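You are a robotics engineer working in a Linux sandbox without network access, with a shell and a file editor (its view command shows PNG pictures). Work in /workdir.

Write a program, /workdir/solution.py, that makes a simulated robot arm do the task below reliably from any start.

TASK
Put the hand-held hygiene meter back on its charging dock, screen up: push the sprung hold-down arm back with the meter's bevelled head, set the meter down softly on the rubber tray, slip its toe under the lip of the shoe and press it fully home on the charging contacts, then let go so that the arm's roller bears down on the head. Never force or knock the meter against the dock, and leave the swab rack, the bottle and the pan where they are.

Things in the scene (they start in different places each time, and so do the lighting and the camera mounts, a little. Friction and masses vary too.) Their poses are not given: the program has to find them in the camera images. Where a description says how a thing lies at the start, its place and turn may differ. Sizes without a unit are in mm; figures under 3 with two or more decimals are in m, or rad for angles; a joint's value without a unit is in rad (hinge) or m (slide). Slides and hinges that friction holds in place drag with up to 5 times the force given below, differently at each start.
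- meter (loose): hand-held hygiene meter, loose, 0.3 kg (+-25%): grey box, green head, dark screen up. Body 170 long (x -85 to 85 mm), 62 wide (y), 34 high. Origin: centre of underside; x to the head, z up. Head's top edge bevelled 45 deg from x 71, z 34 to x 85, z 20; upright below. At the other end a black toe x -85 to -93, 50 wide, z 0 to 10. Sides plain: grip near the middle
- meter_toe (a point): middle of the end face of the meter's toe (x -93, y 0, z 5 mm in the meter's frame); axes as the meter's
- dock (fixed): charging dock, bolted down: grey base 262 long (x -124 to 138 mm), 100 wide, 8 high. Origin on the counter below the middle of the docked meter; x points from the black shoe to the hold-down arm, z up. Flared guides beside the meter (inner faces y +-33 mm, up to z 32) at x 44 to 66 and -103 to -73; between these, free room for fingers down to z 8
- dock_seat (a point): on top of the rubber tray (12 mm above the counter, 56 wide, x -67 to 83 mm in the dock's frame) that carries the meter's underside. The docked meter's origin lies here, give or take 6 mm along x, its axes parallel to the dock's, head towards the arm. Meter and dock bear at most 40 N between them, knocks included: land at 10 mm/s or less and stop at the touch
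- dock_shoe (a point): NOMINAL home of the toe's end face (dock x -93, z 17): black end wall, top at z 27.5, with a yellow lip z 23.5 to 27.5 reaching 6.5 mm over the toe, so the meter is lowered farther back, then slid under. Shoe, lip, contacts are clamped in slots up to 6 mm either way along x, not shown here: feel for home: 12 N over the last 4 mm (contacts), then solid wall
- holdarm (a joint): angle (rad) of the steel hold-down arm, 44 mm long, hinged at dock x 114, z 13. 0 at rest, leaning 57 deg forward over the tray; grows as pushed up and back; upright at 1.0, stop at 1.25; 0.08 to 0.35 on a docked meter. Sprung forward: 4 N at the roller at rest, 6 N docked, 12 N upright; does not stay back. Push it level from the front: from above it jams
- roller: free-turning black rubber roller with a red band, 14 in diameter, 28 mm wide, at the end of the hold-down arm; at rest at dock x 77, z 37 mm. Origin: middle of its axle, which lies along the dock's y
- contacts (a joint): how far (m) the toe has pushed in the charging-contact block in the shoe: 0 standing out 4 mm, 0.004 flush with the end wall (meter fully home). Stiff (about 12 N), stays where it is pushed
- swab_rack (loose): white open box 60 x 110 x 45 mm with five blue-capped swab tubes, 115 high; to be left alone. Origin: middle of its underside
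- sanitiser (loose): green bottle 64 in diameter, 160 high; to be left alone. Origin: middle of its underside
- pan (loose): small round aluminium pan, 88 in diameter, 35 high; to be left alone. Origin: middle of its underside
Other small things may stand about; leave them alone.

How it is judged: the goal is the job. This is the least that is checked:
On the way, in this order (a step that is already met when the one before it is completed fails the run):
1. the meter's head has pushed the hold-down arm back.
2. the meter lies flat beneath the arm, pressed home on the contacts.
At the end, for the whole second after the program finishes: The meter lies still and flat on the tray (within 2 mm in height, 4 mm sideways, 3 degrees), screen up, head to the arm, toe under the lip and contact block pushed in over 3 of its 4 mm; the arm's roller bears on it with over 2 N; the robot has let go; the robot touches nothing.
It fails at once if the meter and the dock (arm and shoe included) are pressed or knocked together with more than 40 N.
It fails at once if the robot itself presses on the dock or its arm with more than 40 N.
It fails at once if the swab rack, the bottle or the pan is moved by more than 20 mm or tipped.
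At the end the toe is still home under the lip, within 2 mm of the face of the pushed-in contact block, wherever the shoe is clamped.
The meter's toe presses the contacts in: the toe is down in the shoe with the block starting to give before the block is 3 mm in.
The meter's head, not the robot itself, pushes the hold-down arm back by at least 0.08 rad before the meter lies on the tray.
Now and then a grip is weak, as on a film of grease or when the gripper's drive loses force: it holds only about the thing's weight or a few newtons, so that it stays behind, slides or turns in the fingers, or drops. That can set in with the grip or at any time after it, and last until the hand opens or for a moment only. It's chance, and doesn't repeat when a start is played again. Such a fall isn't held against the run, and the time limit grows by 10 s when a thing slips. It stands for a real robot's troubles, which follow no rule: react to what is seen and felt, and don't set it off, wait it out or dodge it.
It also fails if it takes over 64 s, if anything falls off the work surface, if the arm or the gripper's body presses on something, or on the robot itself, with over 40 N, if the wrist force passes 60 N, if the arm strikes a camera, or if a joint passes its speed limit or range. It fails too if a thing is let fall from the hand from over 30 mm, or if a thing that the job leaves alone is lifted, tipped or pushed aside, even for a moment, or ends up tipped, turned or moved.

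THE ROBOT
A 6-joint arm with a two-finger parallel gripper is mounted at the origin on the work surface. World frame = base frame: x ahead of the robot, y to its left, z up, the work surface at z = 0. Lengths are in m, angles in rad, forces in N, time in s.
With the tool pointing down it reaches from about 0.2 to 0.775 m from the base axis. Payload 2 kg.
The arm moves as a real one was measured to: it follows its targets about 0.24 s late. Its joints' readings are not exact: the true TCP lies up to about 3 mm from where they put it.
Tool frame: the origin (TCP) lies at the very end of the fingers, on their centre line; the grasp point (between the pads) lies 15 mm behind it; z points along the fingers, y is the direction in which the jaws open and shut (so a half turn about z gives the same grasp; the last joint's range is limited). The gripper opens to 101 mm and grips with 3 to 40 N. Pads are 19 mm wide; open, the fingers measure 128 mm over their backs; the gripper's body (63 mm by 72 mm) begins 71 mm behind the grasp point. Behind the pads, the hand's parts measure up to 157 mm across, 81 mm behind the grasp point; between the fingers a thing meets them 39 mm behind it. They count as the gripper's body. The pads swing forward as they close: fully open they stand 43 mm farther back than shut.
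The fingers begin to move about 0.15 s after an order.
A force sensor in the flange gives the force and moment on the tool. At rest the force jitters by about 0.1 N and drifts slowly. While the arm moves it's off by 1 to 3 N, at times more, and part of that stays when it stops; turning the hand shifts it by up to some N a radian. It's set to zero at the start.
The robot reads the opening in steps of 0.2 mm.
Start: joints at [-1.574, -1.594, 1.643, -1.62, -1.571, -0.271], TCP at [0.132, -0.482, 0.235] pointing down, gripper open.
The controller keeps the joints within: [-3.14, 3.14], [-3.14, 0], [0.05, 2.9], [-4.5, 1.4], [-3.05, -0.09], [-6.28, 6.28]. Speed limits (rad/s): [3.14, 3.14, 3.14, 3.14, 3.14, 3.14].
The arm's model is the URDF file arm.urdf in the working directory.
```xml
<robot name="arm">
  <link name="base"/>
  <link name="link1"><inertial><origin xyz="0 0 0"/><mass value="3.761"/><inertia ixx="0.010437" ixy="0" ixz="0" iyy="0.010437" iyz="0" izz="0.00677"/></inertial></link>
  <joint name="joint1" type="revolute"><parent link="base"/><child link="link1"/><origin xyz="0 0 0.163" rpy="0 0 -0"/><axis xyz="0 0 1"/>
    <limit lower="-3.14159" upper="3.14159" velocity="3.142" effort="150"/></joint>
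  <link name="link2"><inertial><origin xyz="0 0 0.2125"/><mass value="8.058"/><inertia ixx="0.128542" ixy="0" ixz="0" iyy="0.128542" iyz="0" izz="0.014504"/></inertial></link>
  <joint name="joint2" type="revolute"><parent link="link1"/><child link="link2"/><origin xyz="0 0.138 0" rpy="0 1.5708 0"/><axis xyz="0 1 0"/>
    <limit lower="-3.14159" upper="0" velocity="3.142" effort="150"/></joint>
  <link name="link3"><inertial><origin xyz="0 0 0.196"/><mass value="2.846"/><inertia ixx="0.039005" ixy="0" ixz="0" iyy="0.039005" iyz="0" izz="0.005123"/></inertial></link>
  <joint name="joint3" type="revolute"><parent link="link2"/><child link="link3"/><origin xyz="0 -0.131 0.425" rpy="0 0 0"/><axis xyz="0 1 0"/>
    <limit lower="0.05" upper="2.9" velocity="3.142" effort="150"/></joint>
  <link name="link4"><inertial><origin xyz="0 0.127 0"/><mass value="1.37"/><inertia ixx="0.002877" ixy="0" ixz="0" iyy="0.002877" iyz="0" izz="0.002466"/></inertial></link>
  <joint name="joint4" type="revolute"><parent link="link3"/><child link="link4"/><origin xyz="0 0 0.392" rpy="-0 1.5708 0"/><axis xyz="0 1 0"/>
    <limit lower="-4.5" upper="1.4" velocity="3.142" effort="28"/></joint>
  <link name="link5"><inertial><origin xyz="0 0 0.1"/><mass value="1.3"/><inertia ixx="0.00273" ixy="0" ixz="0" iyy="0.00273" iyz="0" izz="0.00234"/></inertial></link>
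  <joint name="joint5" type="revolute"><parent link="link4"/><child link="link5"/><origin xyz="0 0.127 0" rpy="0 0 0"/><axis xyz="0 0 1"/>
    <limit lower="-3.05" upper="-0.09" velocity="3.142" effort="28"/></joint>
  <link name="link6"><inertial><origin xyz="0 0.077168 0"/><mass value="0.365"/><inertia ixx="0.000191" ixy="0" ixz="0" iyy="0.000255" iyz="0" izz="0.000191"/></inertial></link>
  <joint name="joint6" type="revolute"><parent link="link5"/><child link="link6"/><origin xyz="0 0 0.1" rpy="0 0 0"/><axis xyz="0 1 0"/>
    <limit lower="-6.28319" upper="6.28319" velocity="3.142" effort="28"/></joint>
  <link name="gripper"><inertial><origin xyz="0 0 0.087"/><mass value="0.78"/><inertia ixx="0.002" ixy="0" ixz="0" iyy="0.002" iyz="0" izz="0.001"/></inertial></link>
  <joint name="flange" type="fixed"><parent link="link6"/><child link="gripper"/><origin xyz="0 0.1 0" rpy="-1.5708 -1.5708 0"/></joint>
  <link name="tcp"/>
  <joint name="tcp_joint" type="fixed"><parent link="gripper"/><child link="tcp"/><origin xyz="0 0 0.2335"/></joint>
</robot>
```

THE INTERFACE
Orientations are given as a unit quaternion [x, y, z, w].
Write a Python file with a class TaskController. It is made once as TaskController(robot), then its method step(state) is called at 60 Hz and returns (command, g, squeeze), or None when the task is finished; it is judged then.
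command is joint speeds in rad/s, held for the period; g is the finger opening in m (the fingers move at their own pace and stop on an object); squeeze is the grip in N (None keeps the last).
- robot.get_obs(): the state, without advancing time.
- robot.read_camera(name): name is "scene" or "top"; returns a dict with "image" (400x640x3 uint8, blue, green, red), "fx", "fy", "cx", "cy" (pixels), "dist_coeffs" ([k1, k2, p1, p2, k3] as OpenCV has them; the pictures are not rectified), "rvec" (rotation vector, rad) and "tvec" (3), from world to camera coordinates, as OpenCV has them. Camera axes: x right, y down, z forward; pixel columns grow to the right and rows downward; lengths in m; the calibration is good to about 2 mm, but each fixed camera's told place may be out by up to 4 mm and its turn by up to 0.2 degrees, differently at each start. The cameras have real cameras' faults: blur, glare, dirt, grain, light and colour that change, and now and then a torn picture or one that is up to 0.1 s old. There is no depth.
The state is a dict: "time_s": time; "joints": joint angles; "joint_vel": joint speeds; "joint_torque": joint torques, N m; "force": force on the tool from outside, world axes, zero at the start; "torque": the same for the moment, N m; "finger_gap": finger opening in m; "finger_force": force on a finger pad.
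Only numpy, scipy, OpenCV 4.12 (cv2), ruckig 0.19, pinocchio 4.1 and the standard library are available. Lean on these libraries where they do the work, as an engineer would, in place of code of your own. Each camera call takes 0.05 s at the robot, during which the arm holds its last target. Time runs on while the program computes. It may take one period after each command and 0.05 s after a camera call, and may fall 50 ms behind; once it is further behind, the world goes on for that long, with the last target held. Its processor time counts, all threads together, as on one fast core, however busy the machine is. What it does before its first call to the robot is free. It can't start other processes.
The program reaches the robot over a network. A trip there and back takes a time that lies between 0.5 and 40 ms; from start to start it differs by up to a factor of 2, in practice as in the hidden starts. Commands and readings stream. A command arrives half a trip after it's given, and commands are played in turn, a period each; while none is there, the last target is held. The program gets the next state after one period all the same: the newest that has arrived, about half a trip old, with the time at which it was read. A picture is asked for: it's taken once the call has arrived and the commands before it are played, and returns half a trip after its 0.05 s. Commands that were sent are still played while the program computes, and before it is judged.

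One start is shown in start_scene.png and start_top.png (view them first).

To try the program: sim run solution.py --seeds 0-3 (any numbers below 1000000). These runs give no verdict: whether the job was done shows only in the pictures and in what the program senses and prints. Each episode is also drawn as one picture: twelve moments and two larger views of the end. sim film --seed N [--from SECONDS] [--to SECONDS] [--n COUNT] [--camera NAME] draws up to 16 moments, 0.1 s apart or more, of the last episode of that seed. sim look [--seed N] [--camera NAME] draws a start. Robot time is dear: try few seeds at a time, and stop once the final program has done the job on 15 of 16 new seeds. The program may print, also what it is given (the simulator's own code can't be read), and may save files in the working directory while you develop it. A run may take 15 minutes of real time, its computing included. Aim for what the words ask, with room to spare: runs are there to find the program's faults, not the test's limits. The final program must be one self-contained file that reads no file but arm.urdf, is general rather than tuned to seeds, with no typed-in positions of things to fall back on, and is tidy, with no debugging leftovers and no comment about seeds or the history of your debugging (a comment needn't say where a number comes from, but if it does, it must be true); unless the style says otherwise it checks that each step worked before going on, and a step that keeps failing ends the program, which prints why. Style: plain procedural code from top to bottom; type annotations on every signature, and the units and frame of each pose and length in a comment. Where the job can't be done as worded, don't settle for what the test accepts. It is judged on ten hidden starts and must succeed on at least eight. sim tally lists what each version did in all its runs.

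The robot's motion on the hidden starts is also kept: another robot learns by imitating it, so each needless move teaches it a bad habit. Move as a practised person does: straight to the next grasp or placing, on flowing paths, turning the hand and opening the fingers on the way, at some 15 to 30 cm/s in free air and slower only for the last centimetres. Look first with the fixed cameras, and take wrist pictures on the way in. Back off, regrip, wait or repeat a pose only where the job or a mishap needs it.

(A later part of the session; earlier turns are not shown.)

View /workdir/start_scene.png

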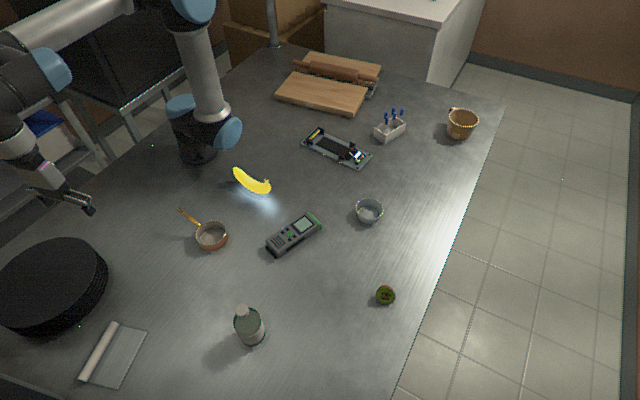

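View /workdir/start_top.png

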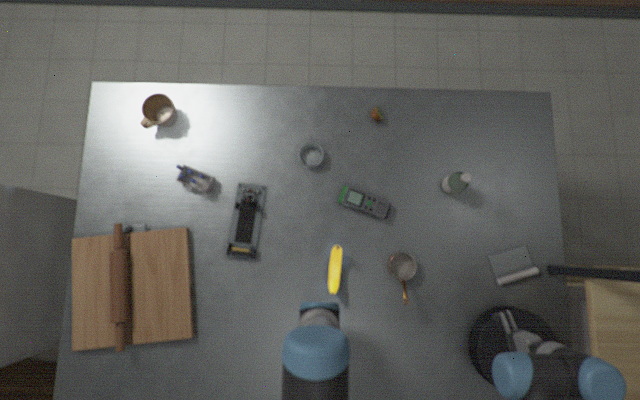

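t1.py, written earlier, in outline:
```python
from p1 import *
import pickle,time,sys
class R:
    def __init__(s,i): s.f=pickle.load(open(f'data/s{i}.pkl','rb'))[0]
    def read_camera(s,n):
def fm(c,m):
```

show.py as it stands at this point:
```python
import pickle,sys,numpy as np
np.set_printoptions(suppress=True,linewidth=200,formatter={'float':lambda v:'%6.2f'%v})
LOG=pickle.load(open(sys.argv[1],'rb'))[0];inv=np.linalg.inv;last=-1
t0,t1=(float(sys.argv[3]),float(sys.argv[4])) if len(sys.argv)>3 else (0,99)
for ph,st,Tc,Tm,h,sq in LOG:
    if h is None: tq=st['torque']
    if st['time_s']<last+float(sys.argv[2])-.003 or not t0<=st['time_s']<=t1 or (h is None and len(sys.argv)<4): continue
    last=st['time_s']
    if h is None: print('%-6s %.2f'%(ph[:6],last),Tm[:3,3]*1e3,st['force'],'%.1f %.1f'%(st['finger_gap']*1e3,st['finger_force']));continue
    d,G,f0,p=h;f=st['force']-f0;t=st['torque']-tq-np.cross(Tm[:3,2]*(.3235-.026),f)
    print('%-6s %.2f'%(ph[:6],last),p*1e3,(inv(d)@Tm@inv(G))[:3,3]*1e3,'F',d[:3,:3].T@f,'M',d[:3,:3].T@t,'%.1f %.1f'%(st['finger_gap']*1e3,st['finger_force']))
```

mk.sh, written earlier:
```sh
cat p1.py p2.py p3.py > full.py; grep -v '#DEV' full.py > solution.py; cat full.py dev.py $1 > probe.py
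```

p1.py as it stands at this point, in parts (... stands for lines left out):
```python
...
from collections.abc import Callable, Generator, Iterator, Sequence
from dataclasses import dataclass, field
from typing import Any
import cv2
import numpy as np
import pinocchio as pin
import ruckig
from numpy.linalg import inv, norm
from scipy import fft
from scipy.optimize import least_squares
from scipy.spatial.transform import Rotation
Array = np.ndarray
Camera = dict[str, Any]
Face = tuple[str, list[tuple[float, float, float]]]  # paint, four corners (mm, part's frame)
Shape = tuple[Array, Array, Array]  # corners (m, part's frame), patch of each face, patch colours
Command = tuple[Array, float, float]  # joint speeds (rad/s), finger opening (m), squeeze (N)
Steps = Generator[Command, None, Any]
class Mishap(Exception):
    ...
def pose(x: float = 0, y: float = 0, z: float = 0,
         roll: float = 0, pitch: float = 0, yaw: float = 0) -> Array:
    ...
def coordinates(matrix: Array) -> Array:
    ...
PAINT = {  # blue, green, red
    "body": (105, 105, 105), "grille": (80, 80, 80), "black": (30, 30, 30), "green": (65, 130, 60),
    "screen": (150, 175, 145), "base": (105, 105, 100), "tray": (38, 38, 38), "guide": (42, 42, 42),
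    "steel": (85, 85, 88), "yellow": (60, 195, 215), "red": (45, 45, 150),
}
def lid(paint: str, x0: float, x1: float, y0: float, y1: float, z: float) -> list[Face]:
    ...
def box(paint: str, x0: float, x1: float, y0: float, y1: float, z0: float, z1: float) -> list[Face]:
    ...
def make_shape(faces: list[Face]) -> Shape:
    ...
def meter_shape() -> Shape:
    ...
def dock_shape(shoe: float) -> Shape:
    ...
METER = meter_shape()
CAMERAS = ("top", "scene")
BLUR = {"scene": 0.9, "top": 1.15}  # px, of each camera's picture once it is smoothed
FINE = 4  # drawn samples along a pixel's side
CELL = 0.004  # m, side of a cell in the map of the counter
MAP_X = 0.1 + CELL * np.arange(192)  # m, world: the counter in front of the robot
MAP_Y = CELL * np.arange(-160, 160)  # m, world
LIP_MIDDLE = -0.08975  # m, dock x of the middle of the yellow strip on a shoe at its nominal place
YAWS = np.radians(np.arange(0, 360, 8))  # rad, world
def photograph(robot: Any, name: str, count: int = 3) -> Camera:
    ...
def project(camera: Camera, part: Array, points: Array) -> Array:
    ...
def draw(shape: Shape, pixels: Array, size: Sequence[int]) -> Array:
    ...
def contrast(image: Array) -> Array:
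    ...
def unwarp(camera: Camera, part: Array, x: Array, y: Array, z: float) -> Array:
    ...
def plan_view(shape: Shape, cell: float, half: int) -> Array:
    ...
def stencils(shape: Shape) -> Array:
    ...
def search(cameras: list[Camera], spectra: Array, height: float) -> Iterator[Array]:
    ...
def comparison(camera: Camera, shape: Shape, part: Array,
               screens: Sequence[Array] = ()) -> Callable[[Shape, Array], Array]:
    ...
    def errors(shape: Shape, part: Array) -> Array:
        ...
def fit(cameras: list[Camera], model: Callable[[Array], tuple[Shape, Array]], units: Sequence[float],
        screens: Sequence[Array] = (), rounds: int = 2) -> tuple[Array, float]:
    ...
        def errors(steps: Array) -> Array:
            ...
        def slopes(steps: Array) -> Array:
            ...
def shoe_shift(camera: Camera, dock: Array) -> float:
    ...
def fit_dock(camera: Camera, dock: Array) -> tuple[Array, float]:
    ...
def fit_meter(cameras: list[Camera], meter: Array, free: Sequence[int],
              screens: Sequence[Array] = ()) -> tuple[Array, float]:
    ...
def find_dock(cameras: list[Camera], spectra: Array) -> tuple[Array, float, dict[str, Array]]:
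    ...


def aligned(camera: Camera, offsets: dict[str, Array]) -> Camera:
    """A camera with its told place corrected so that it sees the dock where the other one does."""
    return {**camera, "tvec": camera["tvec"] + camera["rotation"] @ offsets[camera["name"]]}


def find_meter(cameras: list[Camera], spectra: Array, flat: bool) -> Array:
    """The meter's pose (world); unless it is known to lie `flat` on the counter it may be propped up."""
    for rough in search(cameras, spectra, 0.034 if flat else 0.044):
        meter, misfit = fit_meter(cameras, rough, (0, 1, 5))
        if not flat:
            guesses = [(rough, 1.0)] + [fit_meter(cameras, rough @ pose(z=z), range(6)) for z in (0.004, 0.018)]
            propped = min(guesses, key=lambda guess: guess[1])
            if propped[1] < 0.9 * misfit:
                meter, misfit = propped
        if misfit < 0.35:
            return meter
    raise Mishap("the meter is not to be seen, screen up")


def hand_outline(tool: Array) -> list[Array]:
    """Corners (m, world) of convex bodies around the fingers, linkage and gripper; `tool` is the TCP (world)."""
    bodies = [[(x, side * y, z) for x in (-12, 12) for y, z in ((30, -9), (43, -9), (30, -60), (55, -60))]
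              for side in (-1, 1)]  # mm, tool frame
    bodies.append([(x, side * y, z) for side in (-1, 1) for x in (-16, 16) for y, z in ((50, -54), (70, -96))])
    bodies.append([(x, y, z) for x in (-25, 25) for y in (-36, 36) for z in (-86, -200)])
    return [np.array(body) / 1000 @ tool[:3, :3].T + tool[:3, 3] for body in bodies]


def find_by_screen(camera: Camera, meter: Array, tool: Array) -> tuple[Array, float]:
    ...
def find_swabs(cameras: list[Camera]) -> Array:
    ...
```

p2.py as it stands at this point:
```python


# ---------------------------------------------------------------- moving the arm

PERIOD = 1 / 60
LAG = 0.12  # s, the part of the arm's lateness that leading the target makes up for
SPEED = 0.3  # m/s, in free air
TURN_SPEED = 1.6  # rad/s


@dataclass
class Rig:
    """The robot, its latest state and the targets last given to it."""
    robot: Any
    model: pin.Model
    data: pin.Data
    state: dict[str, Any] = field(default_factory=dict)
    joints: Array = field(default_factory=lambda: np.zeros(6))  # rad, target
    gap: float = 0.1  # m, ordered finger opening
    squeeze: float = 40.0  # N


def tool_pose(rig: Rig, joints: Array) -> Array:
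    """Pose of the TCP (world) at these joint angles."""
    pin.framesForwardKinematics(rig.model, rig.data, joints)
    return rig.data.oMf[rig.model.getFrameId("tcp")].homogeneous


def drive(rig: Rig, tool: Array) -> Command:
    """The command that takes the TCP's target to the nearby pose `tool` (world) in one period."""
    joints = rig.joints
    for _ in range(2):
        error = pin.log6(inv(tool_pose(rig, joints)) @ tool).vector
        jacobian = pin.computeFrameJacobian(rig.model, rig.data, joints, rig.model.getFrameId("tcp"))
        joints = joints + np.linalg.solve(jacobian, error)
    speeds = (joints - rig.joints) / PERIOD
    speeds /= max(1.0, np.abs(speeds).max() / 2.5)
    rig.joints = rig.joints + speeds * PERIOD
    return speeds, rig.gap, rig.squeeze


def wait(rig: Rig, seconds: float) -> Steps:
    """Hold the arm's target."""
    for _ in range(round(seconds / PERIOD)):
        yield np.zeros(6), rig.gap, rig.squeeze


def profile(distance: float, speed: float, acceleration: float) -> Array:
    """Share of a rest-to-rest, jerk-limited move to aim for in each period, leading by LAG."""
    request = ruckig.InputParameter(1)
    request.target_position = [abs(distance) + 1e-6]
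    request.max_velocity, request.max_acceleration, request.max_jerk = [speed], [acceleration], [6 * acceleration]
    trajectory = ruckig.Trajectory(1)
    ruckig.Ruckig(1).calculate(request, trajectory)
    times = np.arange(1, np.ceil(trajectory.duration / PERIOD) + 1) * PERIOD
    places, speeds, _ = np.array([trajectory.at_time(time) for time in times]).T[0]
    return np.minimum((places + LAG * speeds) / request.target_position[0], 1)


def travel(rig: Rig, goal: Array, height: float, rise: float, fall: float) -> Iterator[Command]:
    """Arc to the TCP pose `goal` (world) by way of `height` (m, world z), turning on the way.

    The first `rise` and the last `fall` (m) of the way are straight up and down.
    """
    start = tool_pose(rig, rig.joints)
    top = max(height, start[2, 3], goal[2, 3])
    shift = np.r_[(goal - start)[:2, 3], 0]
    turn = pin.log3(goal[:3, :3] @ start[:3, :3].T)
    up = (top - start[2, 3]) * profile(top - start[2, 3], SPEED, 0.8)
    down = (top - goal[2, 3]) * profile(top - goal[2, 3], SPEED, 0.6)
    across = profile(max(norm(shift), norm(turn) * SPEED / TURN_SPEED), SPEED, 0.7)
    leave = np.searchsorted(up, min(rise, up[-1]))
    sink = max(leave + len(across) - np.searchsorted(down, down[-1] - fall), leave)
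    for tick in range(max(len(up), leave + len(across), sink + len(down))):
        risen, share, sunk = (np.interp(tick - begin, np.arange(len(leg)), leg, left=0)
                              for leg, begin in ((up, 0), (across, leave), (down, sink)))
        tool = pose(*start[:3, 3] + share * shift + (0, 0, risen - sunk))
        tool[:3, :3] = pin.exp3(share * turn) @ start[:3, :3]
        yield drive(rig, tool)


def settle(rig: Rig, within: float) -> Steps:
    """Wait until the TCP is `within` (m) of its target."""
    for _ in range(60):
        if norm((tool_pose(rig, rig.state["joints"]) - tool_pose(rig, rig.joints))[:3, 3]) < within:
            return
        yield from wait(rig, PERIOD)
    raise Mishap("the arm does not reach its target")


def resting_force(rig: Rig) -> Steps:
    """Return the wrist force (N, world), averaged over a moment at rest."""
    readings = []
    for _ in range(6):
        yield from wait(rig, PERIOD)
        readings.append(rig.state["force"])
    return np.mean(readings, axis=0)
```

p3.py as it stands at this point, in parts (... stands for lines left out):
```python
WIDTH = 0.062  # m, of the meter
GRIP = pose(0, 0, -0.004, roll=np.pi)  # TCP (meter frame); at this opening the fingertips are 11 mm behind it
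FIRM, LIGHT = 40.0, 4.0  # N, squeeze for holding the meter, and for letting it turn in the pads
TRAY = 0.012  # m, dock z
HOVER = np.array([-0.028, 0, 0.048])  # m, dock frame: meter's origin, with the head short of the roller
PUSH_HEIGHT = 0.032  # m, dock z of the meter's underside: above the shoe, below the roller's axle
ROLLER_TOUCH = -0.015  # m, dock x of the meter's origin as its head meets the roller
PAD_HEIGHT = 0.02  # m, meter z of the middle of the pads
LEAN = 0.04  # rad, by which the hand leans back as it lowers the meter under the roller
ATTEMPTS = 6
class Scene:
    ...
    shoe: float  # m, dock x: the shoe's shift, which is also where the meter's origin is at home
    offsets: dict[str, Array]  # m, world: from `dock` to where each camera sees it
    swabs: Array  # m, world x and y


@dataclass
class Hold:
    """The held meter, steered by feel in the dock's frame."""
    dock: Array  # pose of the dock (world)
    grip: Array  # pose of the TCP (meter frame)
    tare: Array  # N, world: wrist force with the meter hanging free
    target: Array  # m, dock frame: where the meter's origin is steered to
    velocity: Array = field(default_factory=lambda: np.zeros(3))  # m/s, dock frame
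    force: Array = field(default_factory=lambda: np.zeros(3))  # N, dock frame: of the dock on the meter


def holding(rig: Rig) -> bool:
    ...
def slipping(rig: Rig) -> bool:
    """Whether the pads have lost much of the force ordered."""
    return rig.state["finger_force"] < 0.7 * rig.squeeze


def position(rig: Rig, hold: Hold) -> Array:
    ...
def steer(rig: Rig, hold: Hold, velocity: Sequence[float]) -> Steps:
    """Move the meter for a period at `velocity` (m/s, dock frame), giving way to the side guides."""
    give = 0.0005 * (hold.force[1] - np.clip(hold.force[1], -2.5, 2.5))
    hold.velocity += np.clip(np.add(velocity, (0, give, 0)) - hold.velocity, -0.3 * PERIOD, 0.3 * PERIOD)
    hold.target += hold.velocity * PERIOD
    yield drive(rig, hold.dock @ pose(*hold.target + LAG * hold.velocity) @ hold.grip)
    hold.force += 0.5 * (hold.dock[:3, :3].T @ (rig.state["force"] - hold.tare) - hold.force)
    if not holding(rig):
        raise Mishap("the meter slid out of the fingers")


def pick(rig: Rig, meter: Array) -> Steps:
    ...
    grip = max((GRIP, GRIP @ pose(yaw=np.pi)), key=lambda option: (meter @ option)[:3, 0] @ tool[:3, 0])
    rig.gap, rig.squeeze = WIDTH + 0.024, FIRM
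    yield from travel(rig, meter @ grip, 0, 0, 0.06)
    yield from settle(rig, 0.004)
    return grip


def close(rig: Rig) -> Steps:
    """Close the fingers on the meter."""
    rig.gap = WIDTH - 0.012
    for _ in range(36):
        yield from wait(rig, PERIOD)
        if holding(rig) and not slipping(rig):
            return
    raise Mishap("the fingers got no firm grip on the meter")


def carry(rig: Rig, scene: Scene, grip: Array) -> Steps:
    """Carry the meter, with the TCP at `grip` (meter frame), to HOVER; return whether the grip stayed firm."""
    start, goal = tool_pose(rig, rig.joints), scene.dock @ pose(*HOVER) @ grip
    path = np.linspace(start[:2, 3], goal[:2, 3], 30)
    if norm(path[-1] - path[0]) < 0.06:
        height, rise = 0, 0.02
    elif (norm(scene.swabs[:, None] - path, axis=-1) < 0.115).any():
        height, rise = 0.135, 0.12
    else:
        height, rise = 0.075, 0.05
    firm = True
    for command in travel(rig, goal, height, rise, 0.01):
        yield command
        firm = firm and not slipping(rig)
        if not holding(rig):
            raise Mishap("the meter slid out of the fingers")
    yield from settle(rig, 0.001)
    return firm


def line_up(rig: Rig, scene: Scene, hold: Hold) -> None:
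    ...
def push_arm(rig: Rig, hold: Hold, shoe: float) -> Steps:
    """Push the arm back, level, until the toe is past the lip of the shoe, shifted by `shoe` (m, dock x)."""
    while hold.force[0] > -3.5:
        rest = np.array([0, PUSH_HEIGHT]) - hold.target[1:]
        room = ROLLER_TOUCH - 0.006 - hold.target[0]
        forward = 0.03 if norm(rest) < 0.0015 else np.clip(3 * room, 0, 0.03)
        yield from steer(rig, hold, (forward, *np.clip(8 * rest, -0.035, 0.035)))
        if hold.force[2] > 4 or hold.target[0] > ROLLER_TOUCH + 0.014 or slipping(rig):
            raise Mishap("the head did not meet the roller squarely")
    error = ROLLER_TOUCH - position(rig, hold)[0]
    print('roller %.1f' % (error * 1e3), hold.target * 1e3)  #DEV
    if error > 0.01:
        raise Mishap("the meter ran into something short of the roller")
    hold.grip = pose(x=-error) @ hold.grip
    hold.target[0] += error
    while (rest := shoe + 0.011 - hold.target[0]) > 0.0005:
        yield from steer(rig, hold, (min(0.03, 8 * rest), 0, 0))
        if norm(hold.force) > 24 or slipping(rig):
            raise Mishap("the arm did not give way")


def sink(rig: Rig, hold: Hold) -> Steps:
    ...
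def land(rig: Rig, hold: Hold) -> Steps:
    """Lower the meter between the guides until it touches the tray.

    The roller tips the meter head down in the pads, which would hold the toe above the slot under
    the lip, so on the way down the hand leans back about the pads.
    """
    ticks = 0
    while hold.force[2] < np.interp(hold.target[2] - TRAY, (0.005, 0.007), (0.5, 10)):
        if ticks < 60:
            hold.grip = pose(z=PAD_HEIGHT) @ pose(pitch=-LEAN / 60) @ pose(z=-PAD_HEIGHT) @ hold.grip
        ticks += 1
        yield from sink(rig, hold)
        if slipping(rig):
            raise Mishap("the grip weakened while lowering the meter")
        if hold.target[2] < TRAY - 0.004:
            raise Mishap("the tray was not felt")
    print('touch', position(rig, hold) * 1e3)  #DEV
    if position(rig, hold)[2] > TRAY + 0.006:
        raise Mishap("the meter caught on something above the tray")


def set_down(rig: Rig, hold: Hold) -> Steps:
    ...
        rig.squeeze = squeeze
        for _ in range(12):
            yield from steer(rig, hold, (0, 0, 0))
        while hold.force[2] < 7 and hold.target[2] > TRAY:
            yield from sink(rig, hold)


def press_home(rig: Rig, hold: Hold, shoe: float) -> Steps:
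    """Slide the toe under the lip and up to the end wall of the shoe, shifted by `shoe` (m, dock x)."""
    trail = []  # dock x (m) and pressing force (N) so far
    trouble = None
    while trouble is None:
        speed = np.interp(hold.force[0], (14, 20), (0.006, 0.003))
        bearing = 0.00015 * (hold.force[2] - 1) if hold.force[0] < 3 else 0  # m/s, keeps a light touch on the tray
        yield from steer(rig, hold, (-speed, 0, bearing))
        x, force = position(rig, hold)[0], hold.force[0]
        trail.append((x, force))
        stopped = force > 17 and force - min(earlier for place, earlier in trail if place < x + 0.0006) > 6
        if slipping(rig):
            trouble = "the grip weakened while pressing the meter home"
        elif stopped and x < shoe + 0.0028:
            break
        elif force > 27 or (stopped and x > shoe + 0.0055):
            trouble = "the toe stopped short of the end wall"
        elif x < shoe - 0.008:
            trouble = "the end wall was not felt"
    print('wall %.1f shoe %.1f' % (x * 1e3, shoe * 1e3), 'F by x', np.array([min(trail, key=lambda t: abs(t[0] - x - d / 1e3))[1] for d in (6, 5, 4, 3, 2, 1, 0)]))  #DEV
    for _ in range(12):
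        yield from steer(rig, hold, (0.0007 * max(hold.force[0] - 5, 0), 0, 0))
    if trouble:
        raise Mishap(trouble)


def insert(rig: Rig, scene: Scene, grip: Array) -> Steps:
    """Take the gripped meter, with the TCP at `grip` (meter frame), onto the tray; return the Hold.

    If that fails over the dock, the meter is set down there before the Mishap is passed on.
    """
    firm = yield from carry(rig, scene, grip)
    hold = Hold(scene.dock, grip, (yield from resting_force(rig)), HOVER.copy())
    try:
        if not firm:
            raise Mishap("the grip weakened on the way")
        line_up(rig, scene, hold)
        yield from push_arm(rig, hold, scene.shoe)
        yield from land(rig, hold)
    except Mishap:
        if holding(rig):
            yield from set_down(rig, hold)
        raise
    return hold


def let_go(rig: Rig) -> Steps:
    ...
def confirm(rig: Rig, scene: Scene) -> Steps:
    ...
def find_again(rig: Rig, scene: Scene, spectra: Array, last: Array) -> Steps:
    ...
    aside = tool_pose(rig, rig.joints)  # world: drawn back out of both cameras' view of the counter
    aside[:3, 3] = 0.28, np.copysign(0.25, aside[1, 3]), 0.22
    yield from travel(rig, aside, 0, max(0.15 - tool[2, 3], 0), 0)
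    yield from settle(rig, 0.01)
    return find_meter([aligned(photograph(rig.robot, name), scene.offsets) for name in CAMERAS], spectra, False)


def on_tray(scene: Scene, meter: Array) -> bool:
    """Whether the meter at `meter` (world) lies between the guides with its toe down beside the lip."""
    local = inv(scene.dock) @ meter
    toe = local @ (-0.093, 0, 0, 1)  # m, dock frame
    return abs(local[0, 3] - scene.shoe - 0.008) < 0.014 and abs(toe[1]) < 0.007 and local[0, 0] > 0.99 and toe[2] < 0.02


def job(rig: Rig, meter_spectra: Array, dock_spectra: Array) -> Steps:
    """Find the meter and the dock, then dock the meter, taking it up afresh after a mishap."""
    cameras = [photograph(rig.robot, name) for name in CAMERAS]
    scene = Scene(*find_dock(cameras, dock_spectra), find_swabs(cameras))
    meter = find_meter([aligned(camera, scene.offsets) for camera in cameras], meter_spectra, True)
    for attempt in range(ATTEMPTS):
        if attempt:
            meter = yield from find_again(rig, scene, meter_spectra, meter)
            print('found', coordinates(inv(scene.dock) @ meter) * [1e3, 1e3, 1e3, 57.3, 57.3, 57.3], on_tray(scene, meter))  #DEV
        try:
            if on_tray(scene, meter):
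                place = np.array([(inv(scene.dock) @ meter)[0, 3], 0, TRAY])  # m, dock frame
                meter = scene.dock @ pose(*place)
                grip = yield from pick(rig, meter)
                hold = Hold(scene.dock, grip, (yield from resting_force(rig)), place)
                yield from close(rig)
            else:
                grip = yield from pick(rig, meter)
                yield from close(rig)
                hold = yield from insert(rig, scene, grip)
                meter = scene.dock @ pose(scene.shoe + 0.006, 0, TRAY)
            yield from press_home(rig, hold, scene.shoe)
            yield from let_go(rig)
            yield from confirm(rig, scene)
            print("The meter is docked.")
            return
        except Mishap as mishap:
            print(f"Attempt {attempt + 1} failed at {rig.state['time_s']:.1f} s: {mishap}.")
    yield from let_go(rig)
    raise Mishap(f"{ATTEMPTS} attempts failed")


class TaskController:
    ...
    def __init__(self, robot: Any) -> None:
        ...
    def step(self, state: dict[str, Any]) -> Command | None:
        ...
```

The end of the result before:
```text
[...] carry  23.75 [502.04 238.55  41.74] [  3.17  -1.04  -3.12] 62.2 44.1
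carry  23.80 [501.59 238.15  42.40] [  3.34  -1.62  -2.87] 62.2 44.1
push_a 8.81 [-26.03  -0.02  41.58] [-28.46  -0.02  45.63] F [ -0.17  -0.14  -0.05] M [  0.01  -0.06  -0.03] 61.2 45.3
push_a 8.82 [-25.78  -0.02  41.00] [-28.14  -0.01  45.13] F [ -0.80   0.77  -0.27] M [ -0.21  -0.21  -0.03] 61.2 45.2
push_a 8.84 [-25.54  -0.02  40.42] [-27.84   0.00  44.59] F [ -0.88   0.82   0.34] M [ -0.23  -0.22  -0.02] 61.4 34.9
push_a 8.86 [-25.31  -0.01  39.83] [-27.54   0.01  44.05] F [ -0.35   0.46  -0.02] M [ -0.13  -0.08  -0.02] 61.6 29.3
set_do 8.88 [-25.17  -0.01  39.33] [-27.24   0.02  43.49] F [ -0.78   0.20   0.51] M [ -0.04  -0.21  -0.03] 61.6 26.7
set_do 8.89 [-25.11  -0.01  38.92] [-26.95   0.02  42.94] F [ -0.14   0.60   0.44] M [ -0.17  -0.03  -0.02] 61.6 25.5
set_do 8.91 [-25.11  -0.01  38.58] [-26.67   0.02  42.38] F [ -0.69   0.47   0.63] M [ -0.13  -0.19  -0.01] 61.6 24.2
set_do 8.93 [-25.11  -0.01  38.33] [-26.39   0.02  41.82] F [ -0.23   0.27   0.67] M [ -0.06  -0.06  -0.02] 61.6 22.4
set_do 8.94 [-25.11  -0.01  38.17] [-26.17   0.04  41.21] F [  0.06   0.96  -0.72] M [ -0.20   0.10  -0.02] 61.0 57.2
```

```bash
cd /workdir; cat > t8.py <<'E'
from t1 import *
import p1,glob
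U6=np.array([1e3]*3+[57.3]*3)
S=[]
for i in range(17):
    r=R(i);cams=[photograph(r,n) for n in('top','scene')]
    d,s,off=find_dock(cams,SD);cams=[aligned(c,off) for c in cams];S.append((cams,find_meter(cams,SM,True)))
for dz in(0,.001):
    base=meter_shape();q=base[0].copy();q[np.isclose(q[:,:,2].min(1),.0345),:,2]+=dz;p1.METER=(q,*base[1:])
    out=[]
    for cams,m in S:
        a,f=fit_meter(cams,m@pose(z=.004),range(6));out.append(np.r_[coordinates(inv(m)@a)*U6,f*100,fit_meter(cams,m,(0,1,5))[1]*100])
    out=np.array(out);print(dz,out.mean(0),out.std(0))
    if dz==0:print(out)
E
OMP_NUM_THREADS=1 python t8.py
```

```text
0 [ 0.2 -0.2  0.2 -0.4 -0.5 -0.1 10.7 12.4] [0.7 1.5 2.1 2.5 0.7 0.4 2.9 3.5]
[[ 1.4 -1.6 -4.8 -4.3 -0.5 -0.5 11.8 19.5]
 [ 0.3  1.5  1.5  1.6 -0.2 -0.1 10.9 11.4]
 [ 0.3  0.7  0.4  0.8 -0.7  0.2  7.8  8.2]
 [-1.3 -0.  -2.4 -0.1  0.9 -0.1  4.2  6.8]
 [ 0.5  0.5  0.3  0.6 -1.4  0.3  9.7  9.6]
 [ 0.2 -4.1  2.8 -6.1 -0.7  0.1 13.  15.8]
 [-0.1  0.5 -0.2  0.7 -0.1 -0.1 10.2 10.2]
 [ 0.1  1.8  0.3  3.2 -0.4  0.2  9.6 10.4]
 [ 1.5 -0.5  4.8  0.8 -0.2 -1.   7.7 14.8]
 [-0.8 -2.   1.8 -2.2  0.1  0.3 14.5 15.1]
 [ 1.2 -0.8 -2.5 -1.3 -2.4  0.4 15.8 18.7]
 [ 0.2  1.1  0.1  1.9 -0.6  0.2 11.9 11.9]
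 [ 0.3 -0.3  0.5 -0.3 -0.8 -0.2 12.3 12.8]
 [ 0.3 -1.6 -0.3 -3.2 -0.1 -0.5 14.3 14.6]
 [ 0.1  1.9  2.   2.6 -1.2  0.4 12.1 13.4]
 [-0.5 -1.5 -1.  -2.2  0.3 -0.2  8.3  9. ]
 [-0.   0.7  0.8  1.5 -0.6 -0.3  8.6  8.8]]
0.001 [ 0.3 -0.1 -0.5 -0.1 -0.5 -0.1 10.7 12.4] [0.7 1.6 2.1 2.4 0.7 0.4 2.8 3.4]
```

```bash
cd /workdir; python show.py data/r_225420.pkl .05 22.3 23.5; echo; python show.py data/r_224839.pkl .05 11.6 12.6; echo;  python show.py data/r_224822.pkl .05 10.6 11.6; echo; python show.py data/r_226163.pkl .03 38.25 38.8
```

```text
land   22.30 [ 16.06  -0.00  17.06] [ 13.72   0.27  16.65] F [-14.11   0.32  -2.57] M [ -0.20   0.51  -0.16] 61.2 46.5
land   22.35 [ 16.06  -0.00  16.60] [ 13.69   0.28  16.15] F [-14.46   0.46  -2.30] M [ -0.25   0.45  -0.16] 61.2 46.5
land   22.40 [ 16.06  -0.00  16.20] [ 13.68   0.29  15.65] F [-14.78   0.48  -3.02] M [ -0.24   0.36  -0.18] 61.2 46.5
land   22.45 [ 16.06  -0.00  15.85] [ 13.64   0.30  15.16] F [-14.83   0.34  -2.92] M [ -0.21   0.36  -0.16] 61.2 46.5
land   22.50 [ 16.06  -0.00  15.55] [ 13.62   0.32  14.71] F [-14.53   0.05  -3.28] M [ -0.12   0.48  -0.16] 61.2 46.4
press_ 22.55 [ 15.97  -0.00  15.37] [ 13.64   0.28  14.43] F [-17.56   0.13   3.59] M [  0.26   0.55   0.05] 61.2 46.9
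press_ 22.60 [ 15.67  -0.00  15.40] [ 13.69   0.25  14.34] F [-19.90   1.02   8.33] M [  0.36   0.50   0.08] 61.2 47.3
press_ 22.65 [ 15.37  -0.00  15.45] [ 13.67   0.24  14.33] F [-19.06   0.91   8.49] M [  0.46   0.52   0.07] 61.2 47.3
press_ 22.70 [ 15.07  -0.00  15.50] [ 13.63   0.25  14.35] F [-16.29   1.10   5.69] M [  0.27   0.48   0.03] 61.2 47.0
press_ 22.75 [ 14.77  -0.00  15.53] [ 13.58   0.25  14.38] F [-12.62   0.82   2.75] M [  0.17   0.56  -0.05] 61.2 46.7
press_ 22.80 [ 14.47  -0.00  15.53] [ 13.51   0.27  14.40] F [ -9.10   0.40  -0.27] M [  0.13   0.55  -0.11] 61.2 46.5
press_ 22.85 [ 14.17  -0.00  15.52] [ 13.42   0.28  14.41] F [ -6.97   0.64  -1.88] M [ -0.02   0.59  -0.18] 61.2 46.4
press_ 22.90 [ 13.87  -0.00  15.50] [ 13.20   0.30  14.41] F [ -6.88   0.55  -1.82] M [  0.03   0.53  -0.20] 61.2 46.4
press_ 22.95 [ 13.57  -0.00  15.48] [ 12.93   0.30  14.40] F [ -6.10   0.46  -1.38] M [  0.08   0.69  -0.21] 61.2 46.4
press_ 23.00 [ 13.27  -0.00  15.45] [ 12.66   0.30  14.40] F [ -6.01   0.24  -1.93] M [  0.15   0.67  -0.19] 61.2 46.4
press_ 23.05 [ 12.97  -0.00  15.43] [ 12.39   0.31  14.39] F [ -5.44   0.27  -1.92] M [  0.15   0.71  -0.19] 61.2 46.4
press_ 23.10 [ 12.67  -0.00  15.41] [ 12.13   0.32  14.39] F [ -5.25   0.63  -2.14] M [  0.02   0.63  -0.17] 61.2 46.3
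press_ 23.15 [ 12.37  -0.00  15.39] [ 11.87   0.32  14.39] F [ -4.53   0.62  -2.49] M [ -0.00   0.71  -0.16] 61.2 46.3
press_ 23.20 [ 12.07  -0.00  15.36] [ 11.61   0.31  14.39] F [ -4.02   0.78  -2.55] M [ -0.08   0.74  -0.15] 61.2 46.3
press_ 23.25 [ 11.77  -0.00  15.33] [ 11.37   0.30  14.39] F [ -3.83   0.91  -2.40] M [ -0.15   0.72  -0.13] 61.2 46.4
press_ 23.30 [ 11.47  -0.00  15.31] [ 11.10   0.28  14.40] F [ -3.01   0.60  -2.61] M [ -0.08   0.87  -0.13] 61.2 46.4
press_ 23.35 [ 11.17  -0.00  15.28] [ 10.84   0.28  14.39] F [ -3.18   0.32  -2.27] M [ -0.02   0.76  -0.10] 61.2 46.4
press_ 23.40 [ 10.87  -0.00  15.26] [ 10.57   0.28  14.39] F [ -3.01   0.18  -2.46] M [  0.01   0.75  -0.09] 61.2 46.4
press_ 23.45 [ 10.57  -0.00  15.23] [ 10.30   0.27  14.39] F [ -3.14   0.63  -2.48] M [ -0.13   0.69  -0.08] 61.2 46.4
press_ 23.50 [ 10.27  -0.00  15.21] [ 10.02   0.26  14.38] F [ -2.75   0.25  -2.53] M [ -0.00   0.76  -0.07] 61.2 46.4

land   11.60 [  7.77   0.00  14.92] [  6.43   0.31  14.37] F [ -5.30   0.42  -4.42] M [ -0.25   0.40  -0.07] 61.2 46.3
land   11.65 [  7.77   0.00  14.72] [  6.44   0.31  14.12] F [ -4.62   0.26  -4.16] M [ -0.21   0.61  -0.08] 61.2 46.3
land   11.70 [  7.77   0.00  14.52] [  6.44   0.31  13.89] F [ -5.04   0.39  -4.08] M [ -0.24   0.48  -0.08] 61.2 46.3
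land   11.75 [  7.77   0.00  14.32] [  6.46   0.31  13.69] F [ -5.67  -0.29  -4.42] M [ -0.07   0.30  -0.05] 61.2 46.3
land   11.80 [  7.77   0.00  14.12] [  6.45   0.32  13.48] F [ -5.74  -0.33  -3.98] M [ -0.05   0.29  -0.04] 61.2 46.3
land   11.85 [  7.77   0.00  13.92] [  6.48   0.31  13.38] F [ -8.03   1.55   1.50] M [ -0.21   0.39  -0.07] 61.2 46.9
press_ 11.90 [  7.48   0.00  13.93] [  6.50   0.29  13.34] F [ -8.85   2.05   3.82] M [ -0.19   0.48  -0.10] 61.2 47.2
press_ 11.95 [  7.18   0.00  13.95] [  6.51   0.28  13.33] F [ -9.09   2.59   4.46] M [ -0.26   0.44  -0.12] 61.2 47.3
press_ 12.00 [  6.88   0.00  13.97] [  6.47   0.27  13.33] F [ -6.14   1.94   2.47] M [ -0.20   0.51  -0.14] 61.2 47.2
press_ 12.05 [  6.58   0.00  13.98] [  6.42   0.27  13.34] F [ -3.19   1.34   0.03] M [ -0.25   0.49  -0.08] 61.2 46.8
press_ 12.10 [  6.28   0.00  13.97] [  6.28   0.25  13.35] F [ -2.43   0.85  -0.61] M [ -0.28   0.52   0.01] 61.2 46.7
press_ 12.15 [  5.98   0.00  13.96] [  6.02   0.23  13.34] F [ -2.36   0.48  -0.33] M [ -0.22   0.53   0.04] 61.2 46.7
press_ 12.20 [  5.68   0.00  13.95] [  5.73   0.21  13.33] F [ -2.05   0.67  -0.54] M [ -0.26   0.61   0.03] 61.2 46.7
press_ 12.25 [  5.38   0.00  13.94] [  5.44   0.21  13.33] F [ -1.88   0.71  -0.57] M [ -0.26   0.64   0.03] 61.2 46.7
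press_ 12.30 [  5.08   0.00  13.92] [  5.15   0.20  13.33] F [ -2.50   0.60  -0.69] M [ -0.25   0.44   0.04] 61.2 46.7
press_ 12.35 [  4.78   0.00  13.91] [  4.86   0.20  13.33] F [ -2.44   0.57  -0.80] M [ -0.24   0.46   0.05] 61.2 46.7
press_ 12.40 [  4.48   0.00  13.90] [  4.56   0.20  13.33] F [ -1.82   0.31  -0.37] M [ -0.16   0.61   0.03] 61.2 46.7
press_ 12.45 [  4.18   0.00  13.89] [  4.28   0.19  13.33] F [ -1.58   0.25  -0.92] M [ -0.16   0.65   0.04] 61.2 46.7
press_ 12.50 [  3.88   0.00  13.88] [  3.99   0.19  13.33] F [ -1.65   0.51  -0.72] M [ -0.21   0.63   0.02] 61.2 46.7
press_ 12.55 [  3.58   0.00  13.86] [  3.69   0.19  13.32] F [ -1.93   0.21  -0.77] M [ -0.13   0.55   0.05] 61.2 46.7
press_ 12.60 [  3.28   0.00  13.85] [  3.40   0.19  13.31] F [ -1.74   0.34  -0.09] M [ -0.18   0.59   0.04] 61.2 46.7

land   10.60 [  6.46  -0.00  15.54] [  5.00  -0.27  15.45] F [ -5.15   0.33  -4.07] M [  0.12   0.59  -0.08] 61.2 46.2
land   10.65 [  6.46  -0.00  15.28] [  5.01  -0.26  15.09] F [ -5.54   0.22  -3.83] M [  0.15   0.47  -0.08] 61.2 46.2
land   10.70 [  6.46  -0.00  15.05] [  5.02  -0.27  14.76] F [ -5.06   0.12  -3.76] M [  0.19   0.60  -0.08] 61.2 46.2
land   10.75 [  6.46  -0.00  14.85] [  5.03  -0.27  14.48] F [ -4.91  -0.09  -2.97] M [  0.19   0.67  -0.06] 61.2 46.3
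land   10.80 [  6.46  -0.00  14.65] [  5.09  -0.25  14.30] F [ -5.16  -0.71  -1.51] M [  0.24   0.75  -0.06] 61.2 46.5
land   10.85 [  6.46  -0.00  14.45] [  5.13  -0.24  14.14] F [ -5.21  -1.46  -0.06] M [  0.36   0.89  -0.05] 61.2 46.6
land   10.90 [  6.46  -0.00  14.25] [  5.17  -0.24  13.98] F [ -4.97  -1.65   0.14] M [  0.26   0.91   0.02] 61.2 46.7
press_ 10.95 [  6.27  -0.00  14.19] [  5.23  -0.24  13.84] F [ -5.24  -2.17   2.11] M [  0.38   1.03   0.01] 61.2 46.8
press_ 11.00 [  5.97  -0.00  14.20] [  5.26  -0.25  13.69] F [ -4.75  -2.21   2.72] M [  0.34   1.08   0.06] 61.2 46.9
press_ 11.05 [  5.67  -0.00  14.21] [  5.24  -0.24  13.64] F [ -3.54  -2.42   2.53] M [  0.42   1.05   0.05] 61.2 46.8
press_ 11.10 [  5.37  -0.00  14.21] [  5.19  -0.25  13.66] F [ -1.87  -2.05   1.26] M [  0.37   1.00   0.04] 61.2 46.8
press_ 11.15 [  5.07  -0.00  14.21] [  5.10  -0.24  13.72] F [ -1.43  -1.62   0.90] M [  0.34   0.91   0.01] 61.2 46.8
press_ 11.20 [  4.77  -0.00  14.21] [  4.85  -0.20  13.74] F [ -1.18  -1.37   0.55] M [  0.37   0.97  -0.06] 61.2 46.7
press_ 11.25 [  4.47  -0.00  14.21] [  4.56  -0.18  13.74] F [ -1.06  -1.53   0.59] M [  0.48   0.99  -0.08] 61.2 46.7
press_ 11.30 [  4.17  -0.00  14.21] [  4.26  -0.16  13.74] F [ -0.67  -1.20   0.59] M [  0.39   1.13  -0.10] 61.2 46.7
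press_ 11.35 [  3.87  -0.00  14.20] [  3.96  -0.16  13.75] F [ -0.79  -0.81   0.74] M [  0.29   1.08  -0.11] 61.2 46.7
press_ 11.40 [  3.57  -0.00  14.20] [  3.67  -0.16  13.75] F [ -0.80  -1.13   0.34] M [  0.39   1.05  -0.11] 61.2 46.7
press_ 11.45 [  3.27  -0.00  14.20] [  3.36  -0.15  13.74] F [ -0.83  -1.18   0.45] M [  0.41   1.04  -0.10] 61.2 46.7
press_ 11.50 [  2.97  -0.00  14.19] [  3.07  -0.15  13.75] F [ -0.79  -1.06   0.34] M [  0.38   1.06  -0.10] 61.2 46.7
press_ 11.55 [  2.67  -0.00  14.19] [  2.78  -0.15  13.75] F [ -0.86  -1.12   0.31] M [  0.41   1.01  -0.11] 61.2 46.7
press_ 11.60 [  2.37  -0.00  14.18] [  2.48  -0.14  13.75] F [ -0.73  -0.84   0.23] M [  0.33   1.03  -0.11] 61.2 46.7

land   38.25 [ 15.58   0.00  17.53] [ 13.05  -0.29  17.09] F [-12.44  -1.18  -3.01] M [  0.18   0.73  -0.25] 61.4 46.7
land   38.28 [ 15.58   0.00  17.21] [ 13.03  -0.29  16.76] F [-12.69  -1.25  -2.81] M [  0.21   0.70  -0.25] 61.4 46.7
land   38.32 [ 15.58   0.00  16.90] [ 13.02  -0.29  16.44] F [-12.80  -1.14  -3.27] M [  0.16   0.67  -0.27] 61.4 46.6
land   38.35 [ 15.58   0.00  16.60] [ 13.01  -0.30  16.11] F [-12.34  -0.88  -3.41] M [  0.11   0.80  -0.26] 61.4 46.6
land   38.38 [ 15.58   0.00  16.32] [ 13.04  -0.29  15.82] F [-12.66  -1.67  -0.91] M [  0.31   0.82  -0.19] 61.4 46.3
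press_ 38.42 [ 15.49   0.00  16.15] [ 13.09  -0.25  15.59] F [-13.58  -2.42   2.01] M [  0.39   0.85  -0.16] 61.4 46.2
press_ 38.45 [ 15.29  -0.01  16.17] [ 13.15  -0.21  15.45] F [-16.06  -4.22   7.37] M [  0.51   0.82  -0.14] 61.4 46.2
press_ 38.48 [ 15.09  -0.04  16.20] [ 13.17  -0.20  15.37] F [-17.95  -5.24  11.04] M [  0.45   0.79  -0.16] 61.4 46.2
press_ 38.52 [ 14.89  -0.08  16.25] [ 13.16  -0.20  15.36] F [-17.38  -5.43  10.94] M [  0.47   0.79  -0.15] 61.4 46.2
press_ 38.55 [ 14.69  -0.13  16.30] [ 13.13  -0.20  15.37] F [-15.54  -4.75   9.57] M [  0.41   0.87  -0.18] 61.4 46.1
press_ 38.58 [ 14.49  -0.16  16.34] [ 13.10  -0.20  15.39] F [-13.77  -4.20   7.53] M [  0.48   0.80  -0.17] 61.4 46.0
press_ 38.62 [ 14.29  -0.19  16.36] [ 13.06  -0.20  15.41] F [-11.63  -3.33   5.52] M [  0.49   0.81  -0.19] 61.4 46.0
press_ 38.65 [ 14.09  -0.19  16.38] [ 13.03  -0.22  15.44] F [ -9.37  -2.34   3.21] M [  0.50   0.84  -0.20] 61.4 46.0
press_ 38.68 [ 13.89  -0.19  16.39] [ 12.97  -0.22  15.46] F [ -7.78  -1.19   1.18] M [  0.40   0.70  -0.22] 61.4 46.1
press_ 38.72 [ 13.69  -0.19  16.39] [ 12.92  -0.23  15.47] F [ -5.62  -0.29  -0.65] M [  0.34   0.76  -0.22] 61.4 46.1
press_ 38.75 [ 13.49  -0.19  16.38] [ 12.85  -0.24  15.48] F [ -5.80   0.37  -1.37] M [  0.25   0.60  -0.24] 61.4 46.1
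press_ 38.78 [ 13.29  -0.19  16.37] [ 12.68  -0.24  15.48] F [ -5.48   0.65  -1.54] M [  0.22   0.69  -0.24] 61.4 46.1
```

```bash
cd /workdir; python - <<'E'
s=open('p1.py').read()
a=s.index('def find_meter(');b=s.index('def hand_outline(')
s=s[:a]+'''def find_meter(cameras: list[Camera], spectra: Array, flat: bool) -> Array:
    """The meter's pose (world); unless it is known to lie `flat` on the counter it may be propped up."""
    for rough in search(cameras, spectra, 0.034 if flat else 0.044):
        meter, misfit = fit_meter(cameras, rough, (0, 1, 5))
        if not flat:
            raised, raised_misfit = min((fit_meter(cameras, rough @ pose(z=z), (0, 1, 2, 4, 5)) for z in (0.006, 0.022)),
                                        key=lambda guess: guess[1])
            if raised_misfit < misfit and raised[2, 3] + 0.085 * abs(raised[2, 0]) > 0.007:
                meter, misfit = raised, raised_misfit
                rolled, rolled_misfit = fit_meter(cameras, raised, range(6))
                if abs(rolled[2, 1]) > 0.12 and rolled_misfit < 0.9 * misfit:
                    meter, misfit = rolled, rolled_misfit
        if misfit < 0.35:
            return meter
    raise Mishap("the meter is not to be seen, screen up")


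'''+s[b:]
open('p1.py','w').write(s)

s=open('p2.py').read()
s=s.replace('''    squeeze: float = 40.0  # N
''','''    squeeze: float = 40.0  # N, ordered
    pad_force: float = 0.0  # N, what the pads read in the present grip
''')
open('p2.py','w').write(s)

s=open('p3.py').read()
s=s.replace('''    """The held meter, steered by feel in the dock's frame."""
    dock: Array  # pose of the dock (world)
''','''    """The meter between the fingers, steered by feel in the dock's frame."""
    dock: Array  # pose of the dock (world)
''')
s=s.replace('''    """Whether the pads have lost much of the force ordered."""
    return rig.state["finger_force"] < 0.7 * rig.squeeze
''','''    """Whether the meter slips, which lowers the pads' force, or has slipped, which leaves it raised."""
    return not 0.8 * rig.squeeze < rig.state["finger_force"] < max(rig.pad_force, 1.13 * rig.squeeze) + 5.5
''')
s=s.replace('''    give = 0.0005 * (hold.force[1] - np.clip(hold.force[1], -2.5, 2.5))''','''    give = 0.0006 * (hold.force[1] - np.clip(hold.force[1], -2, 2))  # m/s''')
s=s.replace('''    if not holding(rig):
        raise Mishap("the meter slid out of the fingers")


def pick''','''    if rig.gap < WIDTH and not holding(rig):
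        raise Mishap("the meter slid out of the fingers")


def pick''')
a=s.index('def close(');b=s.index('def carry(')
s=s[:a]+'''def close(rig: Rig) -> Steps:
    """Close the fingers on the meter."""
    rig.gap = WIDTH - 0.012
    for _ in range(45):
        yield from wait(rig, PERIOD)
        if holding(rig) and rig.state["finger_force"] > 0.85 * rig.squeeze:
            yield from wait(rig, 3 * PERIOD)
            rig.pad_force = rig.state["finger_force"]
            return
    raise Mishap("the fingers got no firm grip on the meter")


def close_gently(rig: Rig, hold: Hold) -> Steps:
    """Close the fingers on a meter that can't slide sideways: slowly, with the hand giving way instead."""
    for rig.gap in np.linspace(WIDTH + 0.012, WIDTH, 45):
        yield from steer(rig, hold, (0, 0, 0))
    yield from close(rig)


'''+s[b:]
a=s.index('def sink(');b=s.index('def press_home(')
s=s[:a]+'''def sink(rig: Rig, hold: Hold, heights: list[float]) -> Steps:
    """Lower the meter for a period, slower near the tray and as the dock resists.

    `heights` (m, dock z) keeps the way so far. Returns whether the meter has come to a stop.
    """
    speed = np.interp(hold.target[2] - TRAY, (0.003, 0.005), (0.004, 0.0095))
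    yield from steer(rig, hold, (0, 0, -speed * np.clip(1 - hold.force[2] / 8, -0.3, 1)))
    heights.append(hold.target[2])
    return len(heights) > 30 and heights[-30] - heights[-1] < 0.0002


def land(rig: Rig, hold: Hold) -> Steps:
    """Lower the meter between the guides until it touches the tray.

    The roller tips the meter head down in the pads, which would hold the toe above the slot under
    the lip, so on the way down the hand leans back about the pads.
    """
    heights = []  # m, dock z
    while hold.force[2] < 0.5 or hold.target[2] > TRAY + 0.006:
        if len(heights) < 60:
            hold.grip = pose(z=PAD_HEIGHT) @ pose(pitch=-LEAN / 60) @ pose(z=-PAD_HEIGHT) @ hold.grip
        if (yield from sink(rig, hold, heights)):
            raise Mishap("the meter caught on something above the tray")
        if slipping(rig):
            raise Mishap("the meter slipped while it was lowered")
        if hold.target[2] < TRAY - 0.004:
            raise Mishap("the tray was not felt")
    print('touch', position(rig, hold) * 1e3)  #DEV


def set_down(rig: Rig, hold: Hold) -> Steps:
    """Lower the meter where it is, then ease the grip so that it beds down on whatever is under it."""
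    for rig.squeeze in (FIRM, LIGHT):
        heights = []  # m, dock z
        while hold.target[2] > TRAY and not (yield from sink(rig, hold, heights)):
            if rig.squeeze == FIRM and hold.force[2] > 5:
                break


'''+s[b:]
s=s.replace('''        if hold.force[2] > 4 or hold.target[0] > ROLLER_TOUCH + 0.014 or slipping(rig):
            raise Mishap("the head did not meet the roller squarely")
''','''        if slipping(rig):
            raise Mishap("the meter slipped on the way to the roller")
        if hold.force[2] > 5 or hold.target[0] > ROLLER_TOUCH + 0.014:
            raise Mishap("the head did not meet the roller squarely")
''').replace('''        if norm(hold.force) > 24 or slipping(rig):
''','''        if slipping(rig):
            raise Mishap("the meter slipped while pushing the arm")
        if norm(hold.force) > 24:
''').replace('"the grip weakened on the way"','"the meter slipped on the way to the dock"').replace("the grip weakened while pressing the meter home","the meter slipped while it was pressed home").replace('if not firm:','if not firm or slipping(rig):')
a=s.index('def on_tray(');b=s.index('            yield from press_home(rig, hold, scene.shoe)')
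s=s[:a]+'''def between_guides(scene: Scene, meter: Array) -> bool:
    """Whether the meter at `meter` (world) lies low along the dock's middle, head to the arm."""
    x, y, z, roll, _, yaw = coordinates(inv(scene.dock) @ meter)  # m and rad, dock frame
    return -0.05 < x < 0.025 and abs(y) < 0.006 and 0.006 < z < 0.025 and abs(roll) < 0.1 and abs(yaw) < 0.07


def on_tray(scene: Scene, meter: Array) -> bool:
    """Whether the meter at `meter` (world) lies between the guides with its toe down, at or under the lip."""
    x, _, z = (inv(scene.dock) @ meter @ (-0.093, 0, 0, 1))[:3]  # m, dock frame: under the toe's end
    return between_guides(scene, meter) and z < 0.02 and x > scene.shoe - 0.099


def at_rest(scene: Scene, meter: Array) -> Array:
    """The pose (world) in which a meter seen at `meter` (world) between the guides has to be resting."""
    x, y = (inv(scene.dock) @ meter)[:2, 3]  # m, dock frame
    if on_tray(scene, meter):
        return scene.dock @ pose(x, 0, TRAY)
    lip_x, lip_z = scene.shoe - 0.0865, 0.0275  # m, dock frame: the edge that props up the meter's tail
    slope = (lip_z - TRAY) / (min(x + 0.085, 0.083) - lip_x)
    return scene.dock @ pose(x, np.clip(y, -0.002, 0.002), lip_z - slope * (x - lip_x), pitch=np.arctan(slope))


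def job(rig: Rig, meter_spectra: Array, dock_spectra: Array) -> Steps:
    """Find the meter and the dock, then dock the meter, taking it up afresh after a mishap."""
    cameras = [photograph(rig.robot, name) for name in CAMERAS]
    scene = Scene(*find_dock(cameras, dock_spectra), find_swabs(cameras))
    meter = find_meter([aligned(camera, scene.offsets) for camera in cameras], meter_spectra, True)  # world
    for attempt in range(ATTEMPTS):
        if attempt:
            meter = yield from find_again(rig, scene, meter_spectra, meter)
            print('found', coordinates(inv(scene.dock) @ meter) * [1e3, 1e3, 1e3, 57.3, 57.3, 57.3], between_guides(scene, meter), on_tray(scene, meter))  #DEV
        if between_guides(scene, meter):
            meter = at_rest(scene, meter)
        try:
            grip = yield from pick(rig, meter)
            if meter[2, 3] < 0.001:
                yield from close(rig)
            else:
                local = inv(scene.dock) @ meter  # dock frame
                hold = Hold(scene.dock, pose(*-local[:3, 3]) @ local @ grip, (yield from resting_force(rig)), local[:3, 3])
                yield from close_gently(rig, hold)
            if not on_tray(scene, meter):
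                hold = yield from insert(rig, scene, grip)
                meter = scene.dock @ pose(scene.shoe + 0.006, 0, TRAY)
'''+s[b:]
open('p3.py','w').write(s)
E
sed -i "s/'sink',/'sink','close_gently_',/" dev.py; sh mk.sh; sim run probe.py --seeds 4,7-10 | grep -v drawn
```

```text
seed 4: ran (16.23 s, 0.22 s of it while the program computed)
  peaks (forces smoothed over 0.04 s; joint_speed as a share of its limit): {'wrist_N': 21.08, 'joint_speed': 0.24}
  printed:
    hover -0.5 -1.0 match 0.68
    roller -1.1 [-9.99 -0.   32.03]
    touch [13.24 -0.14 12.86]
    wall 4.4 shoe 5.1 F by x [-3.03 -2.74  7.2   6.98  7.07  6.87 17.52]
    end [0.31 0.34] match 0.40
    The meter is docked.
    /workdir/data/r_228821.pkl pick@0.0 close@3.7 carry@4.1 job@6.7 push_arm@6.8 land@9.0 press_home@11.2 let_go@13.7 confirm@13.9 job@14.8
seed 7: ran (17.79 s, 0.24 s of it while the program computed)
  peaks (forces smoothed over 0.04 s; joint_speed as a share of its limit): {'wrist_N': 20.15, 'joint_speed': 0.35}
  printed:
    hover -0.9 1.1 match 0.74
    roller -0.8 [-10.56   0.    32.03]
    touch [ 5.46  0.08 13.47]
    wall -5.0 shoe -4.0 F by x [-1.7  -1.54  8.22  8.12  8.    8.03 17.46]
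    end [-0.89  0.23] match 0.71
    The meter is docked.
    /workdir/data/r_228889.pkl pick@0.0 close@5.0 carry@5.4 job@8.6 push_arm@8.7 land@10.5 press_home@12.7 let_go@15.2 confirm@15.5 job@16.3
seed 8: ran (15.48 s, 0.2 s of it while the program computed)
  peaks (forces smoothed over 0.04 s; joint_speed as a share of its limit): {'wrist_N': 19.73, 'joint_speed': 0.23}
  printed:
    hover -0.5 -2.2 match 0.76
    roller 0.5 [-11.49  -0.    32.04]
    touch [ 4.69  0.18 14.4 ]
    wall -5.4 shoe -4.6 F by x [-0.08  0.04  9.31  9.19  9.43  9.62 17.47]
    end [-0.78  0.01] match 0.76
    The meter is docked.
    /workdir/data/r_228843.pkl pick@0.0 close@3.5 carry@3.9 job@6.7 push_arm@6.8 land@8.5 press_home@10.5 let_go@12.9 confirm@13.2 job@14.0
seed 9: ran (27.49 s, 0.52 s of it while the program computed)
  peaks (forces smoothed over 0.04 s; joint_speed as a share of its limit): {'wrist_N': 29.31, 'joint_speed': 0.39}
  printed:
    hover 5.9 -2.7 match 0.59
    roller -8.2 [-2.92 -0.   32.01]
    Attempt 1 failed at 12.9 s: the meter caught on something above the tray.
    found [ 8.6  -1.55 11.44  0.    0.83 -0.33] True True
    wall 2.7 shoe 2.2 F by x [10.34 11.34 19.65 21.3  21.28 21.43 27.32]
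    Attempt 2 failed at 22.2 s: the toe stopped short of the end wall.
    stayed [-6.06 -0.83  0.    0.   -0.    0.  ] 0.5461747050285339
    found [ 2.54 -0.83 12.    0.   -0.    0.  ] True True
    wall 3.2 shoe 2.2 F by x [-3.98 -3.98 -3.98 -3.98 -3.98 -3.98 17.74]
    end [ 0.11 -1.24] match 0.56
    The meter is docked.
    /workdir/data/r_229347.pkl pick@0.0 close@4.3 carry@4.7 job@7.1 push_arm@7.2 land@9.4 set_down@11.2 find_again@12.9 pick@15.5 job@18.6 close_gently@18.6 press_home@19.6 find_again@22.2 pick@22.5 job@23.2 close_gently@23.3 press_home@24.3 let_go@24.9 confirm@25.2 job@26.0
seed 10: ran (15.23 s, 0.23 s of it while the program computed)
  peaks (forces smoothed over 0.04 s; joint_speed as a share of its limit): {'wrist_N': 19.33, 'joint_speed': 0.24}
  printed:
    hover 1.5 -0.0 match 0.68
    roller 0.3 [-11.63  -0.    32.05]
    touch [11.63 -0.04 14.36]
    wall 3.1 shoe 3.2 F by x [-2.06 -1.38  8.6   8.31  7.95  8.36 17.09]
    end [-0.37  1.82] match 0.55
    The meter is docked.
    /workdir/data/r_229413.pkl pick@0.0 close@3.3 carry@3.8 job@6.3 push_arm@6.4 land@8.4 press_home@10.3 let_go@12.7 confirm@12.9 job@13.8
5 run
```

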